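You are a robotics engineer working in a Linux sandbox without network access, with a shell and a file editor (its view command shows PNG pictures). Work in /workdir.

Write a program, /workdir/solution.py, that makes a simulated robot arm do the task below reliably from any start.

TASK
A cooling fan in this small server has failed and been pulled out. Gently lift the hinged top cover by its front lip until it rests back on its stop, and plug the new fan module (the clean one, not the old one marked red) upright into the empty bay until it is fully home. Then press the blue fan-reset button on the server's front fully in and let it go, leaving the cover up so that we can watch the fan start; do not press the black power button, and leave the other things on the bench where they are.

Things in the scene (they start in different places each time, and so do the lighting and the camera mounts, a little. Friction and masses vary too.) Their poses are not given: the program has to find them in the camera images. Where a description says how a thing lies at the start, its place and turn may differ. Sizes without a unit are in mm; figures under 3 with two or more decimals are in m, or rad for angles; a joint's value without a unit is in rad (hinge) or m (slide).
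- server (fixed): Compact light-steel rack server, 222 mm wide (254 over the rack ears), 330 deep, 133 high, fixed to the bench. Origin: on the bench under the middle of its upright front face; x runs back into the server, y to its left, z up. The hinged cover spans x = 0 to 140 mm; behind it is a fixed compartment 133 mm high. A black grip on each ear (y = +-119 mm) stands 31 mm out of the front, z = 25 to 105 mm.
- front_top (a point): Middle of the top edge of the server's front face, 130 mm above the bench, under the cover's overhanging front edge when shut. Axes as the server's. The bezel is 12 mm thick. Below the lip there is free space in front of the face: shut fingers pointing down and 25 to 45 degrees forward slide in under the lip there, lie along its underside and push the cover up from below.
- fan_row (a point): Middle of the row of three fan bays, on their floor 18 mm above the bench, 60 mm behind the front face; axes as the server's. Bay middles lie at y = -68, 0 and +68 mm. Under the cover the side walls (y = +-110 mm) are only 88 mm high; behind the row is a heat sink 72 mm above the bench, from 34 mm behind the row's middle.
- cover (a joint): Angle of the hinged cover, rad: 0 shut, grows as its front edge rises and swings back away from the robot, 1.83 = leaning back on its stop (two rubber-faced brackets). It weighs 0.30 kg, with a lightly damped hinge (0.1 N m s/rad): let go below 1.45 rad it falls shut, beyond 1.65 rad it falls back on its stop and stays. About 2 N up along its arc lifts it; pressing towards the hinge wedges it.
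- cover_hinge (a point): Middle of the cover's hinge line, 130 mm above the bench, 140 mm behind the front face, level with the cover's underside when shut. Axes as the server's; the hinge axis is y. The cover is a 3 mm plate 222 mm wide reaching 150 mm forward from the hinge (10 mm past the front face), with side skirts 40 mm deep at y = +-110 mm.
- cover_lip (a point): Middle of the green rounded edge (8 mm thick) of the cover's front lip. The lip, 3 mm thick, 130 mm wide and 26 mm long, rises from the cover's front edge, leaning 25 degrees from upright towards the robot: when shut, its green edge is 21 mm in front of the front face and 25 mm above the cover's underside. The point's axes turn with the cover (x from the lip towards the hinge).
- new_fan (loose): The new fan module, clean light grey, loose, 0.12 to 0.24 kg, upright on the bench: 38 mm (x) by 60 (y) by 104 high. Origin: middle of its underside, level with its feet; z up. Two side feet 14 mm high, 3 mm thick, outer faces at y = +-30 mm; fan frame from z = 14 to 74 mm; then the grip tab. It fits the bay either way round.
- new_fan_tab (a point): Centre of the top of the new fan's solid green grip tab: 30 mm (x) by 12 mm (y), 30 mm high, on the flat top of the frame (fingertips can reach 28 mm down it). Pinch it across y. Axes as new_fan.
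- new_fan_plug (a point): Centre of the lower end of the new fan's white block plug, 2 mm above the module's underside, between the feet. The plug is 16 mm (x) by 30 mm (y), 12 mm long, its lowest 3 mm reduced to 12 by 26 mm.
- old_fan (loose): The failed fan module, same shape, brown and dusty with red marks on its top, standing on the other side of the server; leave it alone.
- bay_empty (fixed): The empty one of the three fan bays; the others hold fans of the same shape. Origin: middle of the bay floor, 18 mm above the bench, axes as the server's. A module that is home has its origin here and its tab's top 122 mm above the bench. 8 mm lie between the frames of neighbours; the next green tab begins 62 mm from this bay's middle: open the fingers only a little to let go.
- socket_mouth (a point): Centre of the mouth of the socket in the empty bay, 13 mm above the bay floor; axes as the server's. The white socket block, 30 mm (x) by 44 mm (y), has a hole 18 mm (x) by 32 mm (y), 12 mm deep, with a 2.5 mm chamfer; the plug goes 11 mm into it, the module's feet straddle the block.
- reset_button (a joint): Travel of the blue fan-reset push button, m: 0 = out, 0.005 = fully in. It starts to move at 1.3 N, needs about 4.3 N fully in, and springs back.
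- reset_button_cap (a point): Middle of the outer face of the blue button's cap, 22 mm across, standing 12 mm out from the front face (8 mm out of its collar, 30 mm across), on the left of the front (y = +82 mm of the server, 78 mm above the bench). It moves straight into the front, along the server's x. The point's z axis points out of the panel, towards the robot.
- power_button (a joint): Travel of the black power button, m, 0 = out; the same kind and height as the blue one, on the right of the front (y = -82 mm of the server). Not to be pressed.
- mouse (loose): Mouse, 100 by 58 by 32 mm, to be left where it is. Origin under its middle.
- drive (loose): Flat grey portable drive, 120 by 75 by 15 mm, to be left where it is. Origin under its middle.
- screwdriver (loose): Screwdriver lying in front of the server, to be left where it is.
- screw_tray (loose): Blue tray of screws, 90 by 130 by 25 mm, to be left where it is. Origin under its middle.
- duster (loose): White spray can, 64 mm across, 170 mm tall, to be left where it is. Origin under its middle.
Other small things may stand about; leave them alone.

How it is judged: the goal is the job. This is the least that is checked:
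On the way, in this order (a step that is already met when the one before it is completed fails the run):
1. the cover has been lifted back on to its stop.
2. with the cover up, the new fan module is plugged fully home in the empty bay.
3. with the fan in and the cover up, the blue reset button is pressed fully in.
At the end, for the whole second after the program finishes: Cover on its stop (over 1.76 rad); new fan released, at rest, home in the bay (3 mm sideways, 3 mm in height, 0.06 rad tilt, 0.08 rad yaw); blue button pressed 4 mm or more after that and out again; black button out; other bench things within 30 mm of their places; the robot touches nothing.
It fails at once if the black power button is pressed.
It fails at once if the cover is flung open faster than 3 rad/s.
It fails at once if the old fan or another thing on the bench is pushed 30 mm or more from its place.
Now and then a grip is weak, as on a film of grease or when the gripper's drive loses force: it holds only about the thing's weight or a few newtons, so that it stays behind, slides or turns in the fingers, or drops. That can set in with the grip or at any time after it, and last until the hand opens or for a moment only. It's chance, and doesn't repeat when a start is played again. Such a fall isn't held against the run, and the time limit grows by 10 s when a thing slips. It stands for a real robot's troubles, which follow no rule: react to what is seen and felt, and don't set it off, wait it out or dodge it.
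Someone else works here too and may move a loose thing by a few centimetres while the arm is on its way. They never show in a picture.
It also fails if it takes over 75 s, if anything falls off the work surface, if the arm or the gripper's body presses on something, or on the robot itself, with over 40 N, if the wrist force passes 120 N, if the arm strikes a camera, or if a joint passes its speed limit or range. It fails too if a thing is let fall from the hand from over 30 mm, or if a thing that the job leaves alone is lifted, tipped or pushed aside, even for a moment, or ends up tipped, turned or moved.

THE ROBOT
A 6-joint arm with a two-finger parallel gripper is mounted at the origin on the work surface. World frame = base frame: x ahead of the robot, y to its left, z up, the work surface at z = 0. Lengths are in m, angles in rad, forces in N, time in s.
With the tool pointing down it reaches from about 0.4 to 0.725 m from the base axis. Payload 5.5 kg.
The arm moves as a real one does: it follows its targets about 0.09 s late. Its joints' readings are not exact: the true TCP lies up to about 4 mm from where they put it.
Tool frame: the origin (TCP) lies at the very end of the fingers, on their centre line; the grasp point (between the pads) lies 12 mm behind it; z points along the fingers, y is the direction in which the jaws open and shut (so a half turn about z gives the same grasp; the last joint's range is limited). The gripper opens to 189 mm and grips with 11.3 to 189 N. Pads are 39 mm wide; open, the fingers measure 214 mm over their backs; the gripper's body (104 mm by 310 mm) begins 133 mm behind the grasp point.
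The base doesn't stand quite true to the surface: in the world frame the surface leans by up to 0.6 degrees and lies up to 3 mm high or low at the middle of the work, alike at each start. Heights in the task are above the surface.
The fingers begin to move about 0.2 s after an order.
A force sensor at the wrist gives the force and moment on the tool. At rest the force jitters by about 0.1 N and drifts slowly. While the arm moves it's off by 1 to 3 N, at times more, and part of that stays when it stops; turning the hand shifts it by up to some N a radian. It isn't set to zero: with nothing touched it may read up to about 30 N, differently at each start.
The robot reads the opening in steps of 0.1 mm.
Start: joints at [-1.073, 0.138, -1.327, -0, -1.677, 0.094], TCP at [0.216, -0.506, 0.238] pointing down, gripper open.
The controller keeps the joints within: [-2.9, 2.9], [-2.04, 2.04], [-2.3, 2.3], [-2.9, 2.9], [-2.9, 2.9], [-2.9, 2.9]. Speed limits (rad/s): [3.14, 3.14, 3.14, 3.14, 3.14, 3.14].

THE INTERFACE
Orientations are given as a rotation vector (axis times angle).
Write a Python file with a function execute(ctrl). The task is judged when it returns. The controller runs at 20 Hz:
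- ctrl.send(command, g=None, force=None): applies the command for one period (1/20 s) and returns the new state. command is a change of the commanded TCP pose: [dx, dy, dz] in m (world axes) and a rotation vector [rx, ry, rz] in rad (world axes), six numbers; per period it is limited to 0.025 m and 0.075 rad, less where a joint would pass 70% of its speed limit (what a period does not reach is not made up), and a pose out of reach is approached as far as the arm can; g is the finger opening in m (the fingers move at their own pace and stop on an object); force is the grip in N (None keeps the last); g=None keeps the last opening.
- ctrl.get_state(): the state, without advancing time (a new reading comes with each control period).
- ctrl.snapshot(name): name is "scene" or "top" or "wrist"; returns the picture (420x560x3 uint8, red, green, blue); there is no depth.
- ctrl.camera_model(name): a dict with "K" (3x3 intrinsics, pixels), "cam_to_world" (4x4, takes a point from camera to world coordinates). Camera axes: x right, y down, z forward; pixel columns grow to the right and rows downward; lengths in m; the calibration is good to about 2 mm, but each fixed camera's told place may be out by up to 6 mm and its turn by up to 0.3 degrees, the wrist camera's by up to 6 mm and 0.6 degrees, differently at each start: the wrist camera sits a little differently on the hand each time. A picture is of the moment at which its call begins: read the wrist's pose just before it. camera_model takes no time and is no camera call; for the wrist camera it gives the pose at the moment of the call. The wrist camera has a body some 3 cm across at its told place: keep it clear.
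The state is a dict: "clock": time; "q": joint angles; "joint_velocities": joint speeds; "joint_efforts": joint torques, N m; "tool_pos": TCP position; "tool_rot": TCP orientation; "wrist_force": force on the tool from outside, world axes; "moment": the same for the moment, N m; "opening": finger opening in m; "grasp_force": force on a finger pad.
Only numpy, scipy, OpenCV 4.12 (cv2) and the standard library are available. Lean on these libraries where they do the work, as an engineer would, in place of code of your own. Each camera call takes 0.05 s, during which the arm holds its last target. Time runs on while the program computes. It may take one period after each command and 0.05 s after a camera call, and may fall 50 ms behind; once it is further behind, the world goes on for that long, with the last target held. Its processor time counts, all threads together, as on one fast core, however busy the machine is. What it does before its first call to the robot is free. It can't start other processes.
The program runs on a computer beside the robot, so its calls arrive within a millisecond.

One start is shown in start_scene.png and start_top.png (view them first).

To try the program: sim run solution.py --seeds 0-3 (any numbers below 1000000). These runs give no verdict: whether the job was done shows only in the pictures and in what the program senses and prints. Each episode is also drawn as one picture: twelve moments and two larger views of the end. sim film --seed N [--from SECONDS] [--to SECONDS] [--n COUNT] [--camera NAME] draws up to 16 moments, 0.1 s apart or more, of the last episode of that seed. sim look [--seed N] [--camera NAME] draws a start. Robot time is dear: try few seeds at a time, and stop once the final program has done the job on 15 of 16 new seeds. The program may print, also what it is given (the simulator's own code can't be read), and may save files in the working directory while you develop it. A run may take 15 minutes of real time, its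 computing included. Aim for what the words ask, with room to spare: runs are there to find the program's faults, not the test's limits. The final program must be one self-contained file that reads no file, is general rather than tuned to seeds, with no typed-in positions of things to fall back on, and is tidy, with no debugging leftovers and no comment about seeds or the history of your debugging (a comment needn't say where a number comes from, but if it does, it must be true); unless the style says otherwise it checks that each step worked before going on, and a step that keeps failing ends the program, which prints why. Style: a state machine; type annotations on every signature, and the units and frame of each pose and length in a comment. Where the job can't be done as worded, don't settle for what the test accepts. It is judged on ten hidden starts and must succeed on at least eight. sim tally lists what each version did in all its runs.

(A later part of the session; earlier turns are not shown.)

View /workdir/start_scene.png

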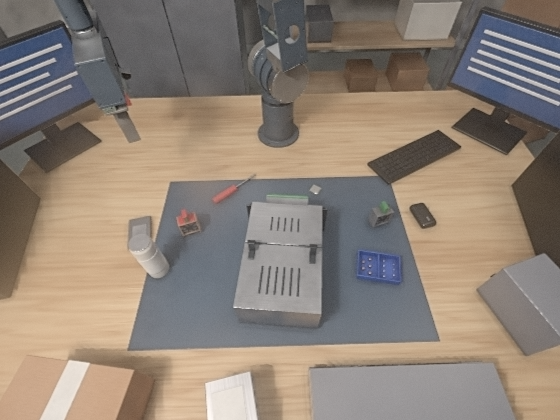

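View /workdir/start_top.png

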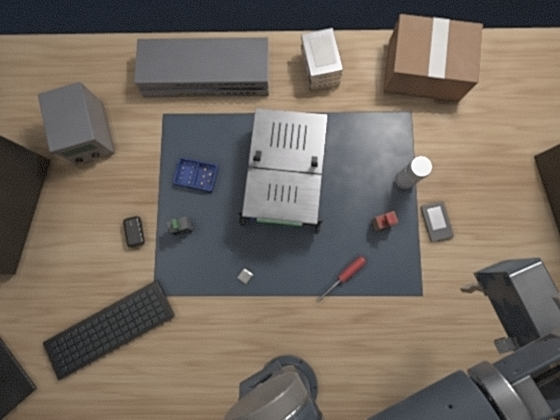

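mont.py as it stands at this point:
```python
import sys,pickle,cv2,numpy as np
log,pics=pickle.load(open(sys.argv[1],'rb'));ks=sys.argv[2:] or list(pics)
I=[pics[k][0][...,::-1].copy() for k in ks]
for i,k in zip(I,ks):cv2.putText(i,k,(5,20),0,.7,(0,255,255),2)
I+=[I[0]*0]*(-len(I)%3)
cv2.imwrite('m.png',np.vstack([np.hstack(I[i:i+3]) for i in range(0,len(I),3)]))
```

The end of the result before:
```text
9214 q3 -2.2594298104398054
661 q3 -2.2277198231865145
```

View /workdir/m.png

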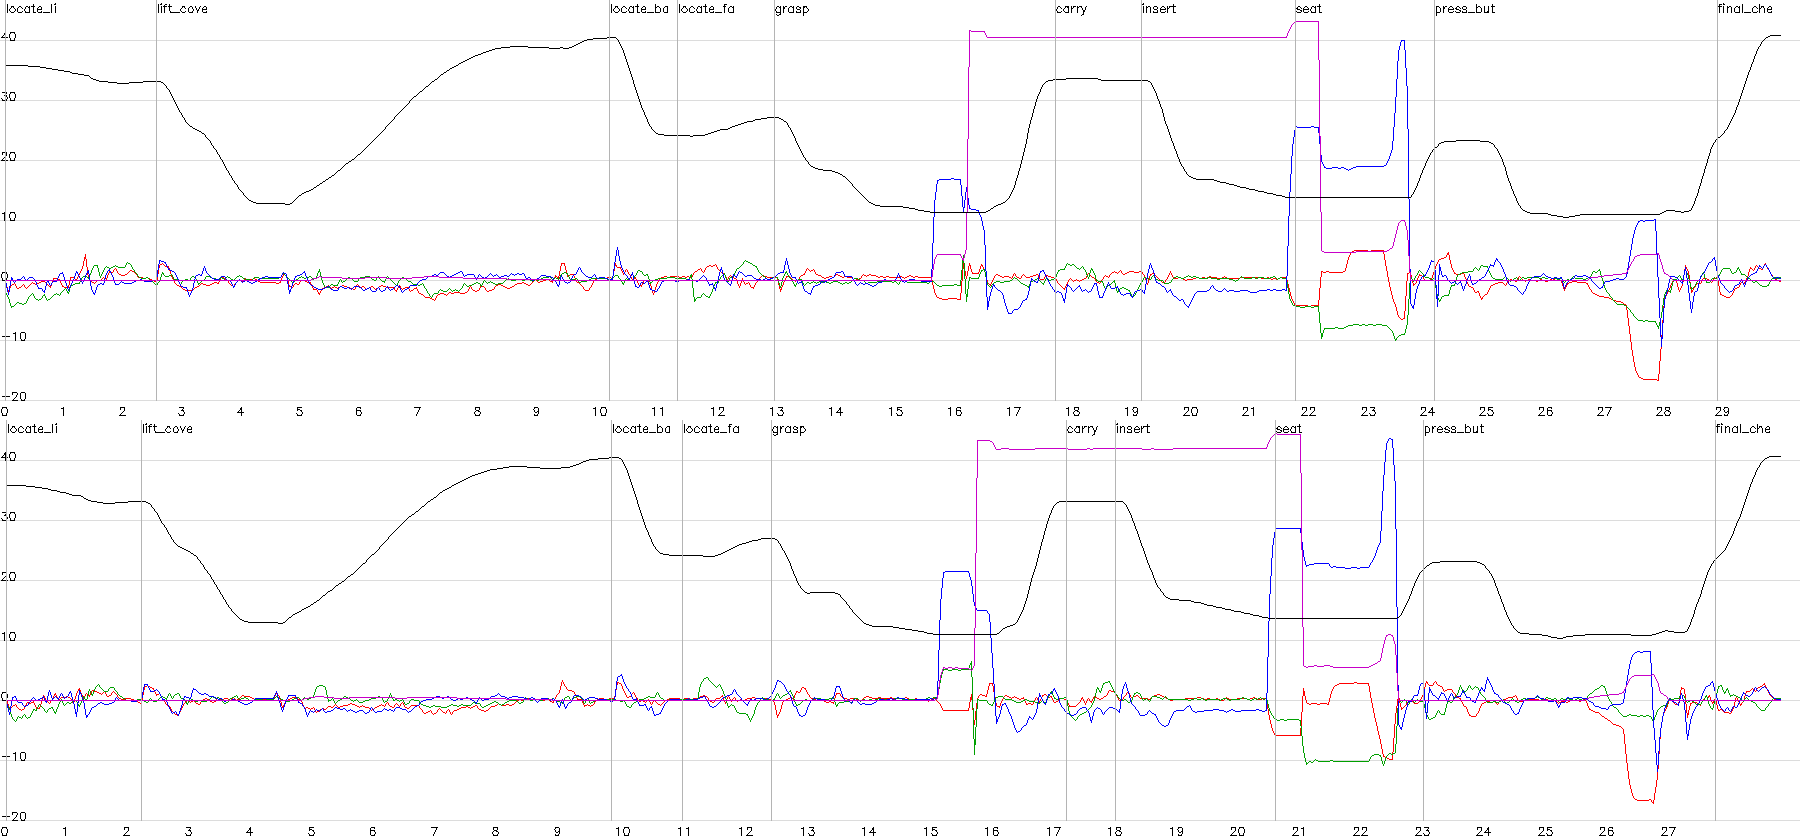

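```bash
cd /workdir; python3 -c "
import pickle,numpy as np
np.set_printoptions(precision=1,suppress=True,linewidth=200)
log,pics=pickle.load(open('d/r661.pkl','rb'))
c=np.cumsum([s['cmd'][:3] for s in log],0)+log[0]['tool_pos']
for s,p in zip(log,c):
    if 15<s['clock']<16.4 or 20.4<s['clock']<22.8 and int(s['clock']*20+.5)%2 or 25.6<s['clock']<27.2:print(round(s['clock'],2),p*1e3,s['tool_pos']*1e3,s['wrist_force'],s['opening'])
print(list(pics))
"; python3 mont.py d/r661.pkl
```

View /workdir/m.png

```text
15.05 [ 529.6 -253.8   73.7] [ 529.7 -253.7   75. ] [ -0.4  -1.9 -10.2] 0.03393
15.1 [ 529.6 -253.8   73.1] [ 529.7 -253.7   74.4] [ -0.8  -1.5 -10.1] 0.03393
15.15 [ 529.6 -253.8   72.5] [ 529.7 -253.7   73.8] [ -0.4  -1.7 -10.1] 0.03393
15.2 [ 529.6 -253.8   71.9] [ 529.7 -253.7   73.2] [ -0.3  -1.6 -10.3] 0.03393
15.25 [ 529.6 -253.8   71.3] [ 529.7 -253.7   72.6] [-0.7 -1.8 -9.8] 0.03393
15.3 [ 529.6 -253.8   70.7] [ 530.  -253.7   72.5] [-1.3  1.4  5.6] 0.034075
15.35 [ 529.6 -253.8   71. ] [ 530.  -253.7   72.5] [-2.3  3.1 11. ] 0.034075
15.4 [ 529.6 -253.8   71.7] [ 530.  -253.7   72.5] [-2.2  3.1 11.2] 0.034075
15.45 [ 529.6 -253.8   72.5] [ 530.  -253.7   72.5] [-2.2  2.9 11.2] 0.034075
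15.5 [ 529.6 -253.8   73.2] [ 530.  -253.7   72.5] [-2.3  3.  11.2] 0.034075
15.55 [ 529.6 -253.8   73.5] [ 530.  -253.7   72.5] [-2.2  3.  11.1] 0.034075
15.6 [ 529.6 -253.8   73.5] [ 530.  -253.7   72.5] [-2.3  3.  11.1] 0.034075
15.65 [ 529.6 -253.8   73.5] [ 530.  -253.7   72.5] [-2.2  3.  11.1] 0.034075
15.7 [ 529.6 -253.8   73.5] [ 530.  -253.7   72.5] [-2.2  3.  11.2] 0.034075
15.75 [ 529.6 -253.8   73.5] [ 530.  -253.7   72.5] [-2.3  3.  11.1] 0.034075
15.8 [ 529.6 -253.8   73.5] [ 530.1 -253.6   72.5] [0.4 4.4 9.5] 0.02755
15.85 [ 529.6 -253.8   73.5] [ 530.1 -253.7   72.5] [ -4.5 -11.1   5.5] 0.01566
15.9 [ 529.6 -253.8   73.5] [ 530.1 -253.7   72.4] [-0.2 -2.   4.6] 0.011745
15.95 [ 529.6 -253.8   73.5] [ 530.1 -253.7   72.4] [ 0.3 -2.1  4.6] 0.011745
16.05 [ 529.6 -253.8   74.6] [ 530.1 -253.7   72.4] [ 0.2 -2.2  4.6] 0.011745
16.1 [ 529.6 -253.8   77.6] [ 530.1 -253.6   72.5] [ 2.3 -2.8  4. ] 0.011745
16.15 [ 529.6 -253.8   81.3] [ 529.1 -253.3   72.5] [ 2.2 -2.9 -3.6] 0.011745
16.2 [ 529.6 -253.8   84.3] [ 526.8 -252.4   73.1] [ -1.4  -1.7 -14.2] 0.011745
16.25 [ 529.6 -253.8   85.5] [ 525.5 -251.9   75.2] [ -1.7  -1.5 -12.9] 0.011745
16.3 [ 529.6 -253.8   85.5] [ 525.9 -252.    78. ] [ -0.3  -1.5 -11. ] 0.011745
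16.35 [ 529.6 -253.8   85.5] [ 526.8 -252.4   80.1] [  0.3  -2.  -10.8] 0.011745
20.45 [ 574.5 -129.5   91.9] [ 574.5 -129.7   93.5] [ -0.3  -1.9 -11.9] 0.011745
20.55 [ 574.5 -129.5   90.4] [ 574.5 -129.7   92. ] [ -0.3  -2.  -12.2] 0.011745
20.65 [ 574.5 -129.5   88.9] [ 574.6 -129.8   90.8] [-3.5 -3.6  5.8] 0.011745
20.75 [ 574.4 -129.6   89. ] [ 574.6 -129.8   90.7] [-6.4 -5.3 18.3] 0.011745
20.85 [ 574.5 -129.7   90.7] [ 574.6 -129.8   90.7] [-6.4 -5.3 18.3] 0.011745
20.95 [ 574.6 -129.8   91.8] [ 574.6 -129.8   90.7] [-6.4 -5.4 18.3] 0.011745
21.05 [ 574.6 -129.8   91.8] [ 574.6 -129.8   90.7] [-6.4 -5.3 18.3] 0.011745
21.15 [ 574.6 -129.8   91.8] [ 574.6 -129.8   90.7] [-6.4 -5.4 18.2] 0.011745
21.25 [ 574.6 -129.8   91.8] [ 574.6 -130.8   90.9] [ -0.9 -12.7  12. ] 0.020155
21.35 [ 574.6 -129.8   91.8] [ 574.6 -130.8   90.9] [ -1.2 -12.4  12.3] 0.021605
21.45 [ 574.6 -129.8   91.9] [ 574.6 -130.8   90.9] [ -1.2 -12.2  12.4] 0.02175
21.55 [ 574.6 -129.8   93.1] [ 574.6 -130.8   90.9] [ -1.1 -12.3  12.5] 0.02175
21.65 [ 574.6 -129.8   93.8] [ 574.5 -130.8   90.9] [  1.  -12.1  11.8] 0.02175
21.75 [ 574.6 -129.8   93.8] [ 574.4 -130.8   90.9] [  2.1 -12.2  11.7] 0.021895
21.85 [ 574.6 -129.8   93.8] [ 574.4 -130.8   90.9] [  2.3 -12.3  11.8] 0.021895
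21.95 [ 574.6 -129.8   93.8] [ 574.4 -130.8   90.9] [  2.3 -12.2  11.7] 0.021895
22.05 [ 574.6 -129.8   92.6] [ 574.4 -130.8   90.9] [  2.4 -12.3  11.7] 0.021895
22.15 [ 574.6 -129.8   91.4] [ 574.4 -130.8   90.9] [  2.3 -12.3  11.7] 0.021895
22.25 [ 574.6 -129.8   90.2] [ 574.4 -130.8   90.9] [  2.3 -12.3  11.8] 0.021895
22.35 [ 574.6 -129.8   89. ] [ 574.7 -130.8   90.9] [ -3.1 -11.1  13.5] 0.02175
22.45 [ 574.6 -129.8   87.8] [ 574.9 -130.9   90.8] [ -7.4 -11.3  16.2] 0.02175
22.55 [ 574.6 -129.8   86.9] [ 575.1 -131.    90.7] [-10.1 -11.5  32.4] 0.021895
22.65 [ 574.6 -129.8   91.9] [ 575.1 -131.1   90.7] [-10.3 -11.1  33.2] 0.021895
22.75 [ 574.6 -129.8  105.3] [ 573.4 -130.7   91.6] [  0.2  -2.  -14.2] 0.021895
25.65 [496.9  28.4  72.2] [495.4  27.5  71.7] [-0.6 -1.8 -9.9] 0.000435
25.7 [497.4  28.3  72.2] [496.2  27.5  72. ] [-0.7 -2.  -9.8] 0.000435
25.75 [497.9  28.3  72.2] [496.9  27.4  72.2] [ -0.4  -2.1 -10. ] 0.000435
25.8 [498.4  28.2  72.2] [497.5  27.3  72.3] [ -0.7  -1.9 -10. ] 0.000435
25.85 [498.9  28.2  72.2] [497.9  27.2  72.3] [ -2.1  -1.1 -10.5] 0.000435
25.9 [499.4  28.1  72.2] [498.4  27.2  72.4] [ -2.2  -0.7 -10.8] 0.000435
25.95 [499.9  28.1  72.2] [498.9  27.1  72.4] [ -2.5  -0.3 -11.3] 0.000435
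26.0 [500.4  28.   72.2] [499.4  27.   72.4] [ -2.6  -0.2 -11.4] 0.000435
26.05 [500.8  28.   72.2] [500.   27.   72.4] [ -3.    0.3 -11.7] 0.000435
26.1 [501.3  27.9  72.2] [500.5  26.9  72.5] [ -3.3   0.3 -11.8] 0.000435
26.15 [501.7  27.9  72.2] [500.9  26.9  72.4] [ -3.7  -1.2 -11.8] 0.000435
26.2 [502.1  27.9  72.2] [501.2  26.9  72.4] [ -4.1  -2.3 -11.2] 0.000435
26.25 [502.5  27.8  72.2] [501.6  26.9  72.4] [ -4.5  -3.1 -11.1] 0.000435
26.3 [502.9  27.8  72.2] [502.   26.9  72.4] [ -4.8  -3.7 -11. ] 0.000435
26.35 [503.3  27.8  72.2] [502.4  26.9  72.4] [ -4.9  -4.3 -11. ] 0.000435
26.4 [503.6  27.7  72.2] [502.8  26.9  72.4] [ -5.4  -4.7 -10.8] 0.000435
26.45 [504.   27.7  72.2] [502.9  26.9  72.3] [-10.2  -4.7  -7.6] 0.000435
26.5 [504.   27.7  72.2] [503.   26.9  72.2] [-14.2  -4.4  -4.5] 0.000435
26.55 [504.   27.7  72.2] [503.1  26.9  72.2] [-16.4  -4.6  -2.9] 0.000435
26.6 [504.   27.7  72.2] [503.1  26.9  72.2] [-17.1  -4.7  -2.3] 0.000435
26.65 [504.   27.7  72.2] [503.1  26.9  72.2] [-17.2  -4.7  -2.2] 0.000435
26.7 [504.   27.7  72.2] [503.1  26.9  72.2] [-17.3  -4.7  -2.3] 0.000435
26.75 [504.   27.7  72.2] [503.1  26.9  72.2] [-17.2  -4.7  -2.2] 0.000435
26.8 [503.5  27.7  72.2] [503.1  26.9  72.2] [-17.3  -4.6  -2.2] 0.000435
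26.85 [502.2  27.9  72.2] [503.1  26.9  72.2] [-17.1  -4.7  -2.2] 0.000435
26.9 [500.1  28.1  72.2] [503.2  26.9  72.5] [-17.8  -5.7 -13.8] 0.000435
26.95 [497.4  28.3  72.2] [503.1  27.   73.5] [-13.2  -3.8 -22.2] 0.000435
27.0 [494.5  28.6  72.2] [502.9  27.5  74.9] [ -5.7  -3.4 -15.3] 0.000435
27.05 [491.5  28.9  72.2] [502.1  28.4  76.3] [ -2.8  -2.9 -12.6] 0.000435
27.1 [488.9  29.1  72.2] [499.7  29.1  76.7] [ -2.   -3.1 -10.9] 0.000435
27.15 [486.8  29.3  72.2] [496.5  29.7  76.5] [ -0.5  -1.8 -10. ] 0.000435
['0_survey_0.0', '1_locate_lip_2.1', '2_locate_lip_2.2', '3_lift_cover_9.8', '4_locate_bay_11.0', '5_locate_fan_12.4', '6_grasp_13.3', '7_grasp_15.9', '8_grasp_16.4', '9_grasp_17.2', '10_carry_18.1', '11_final_check_28.9']
```

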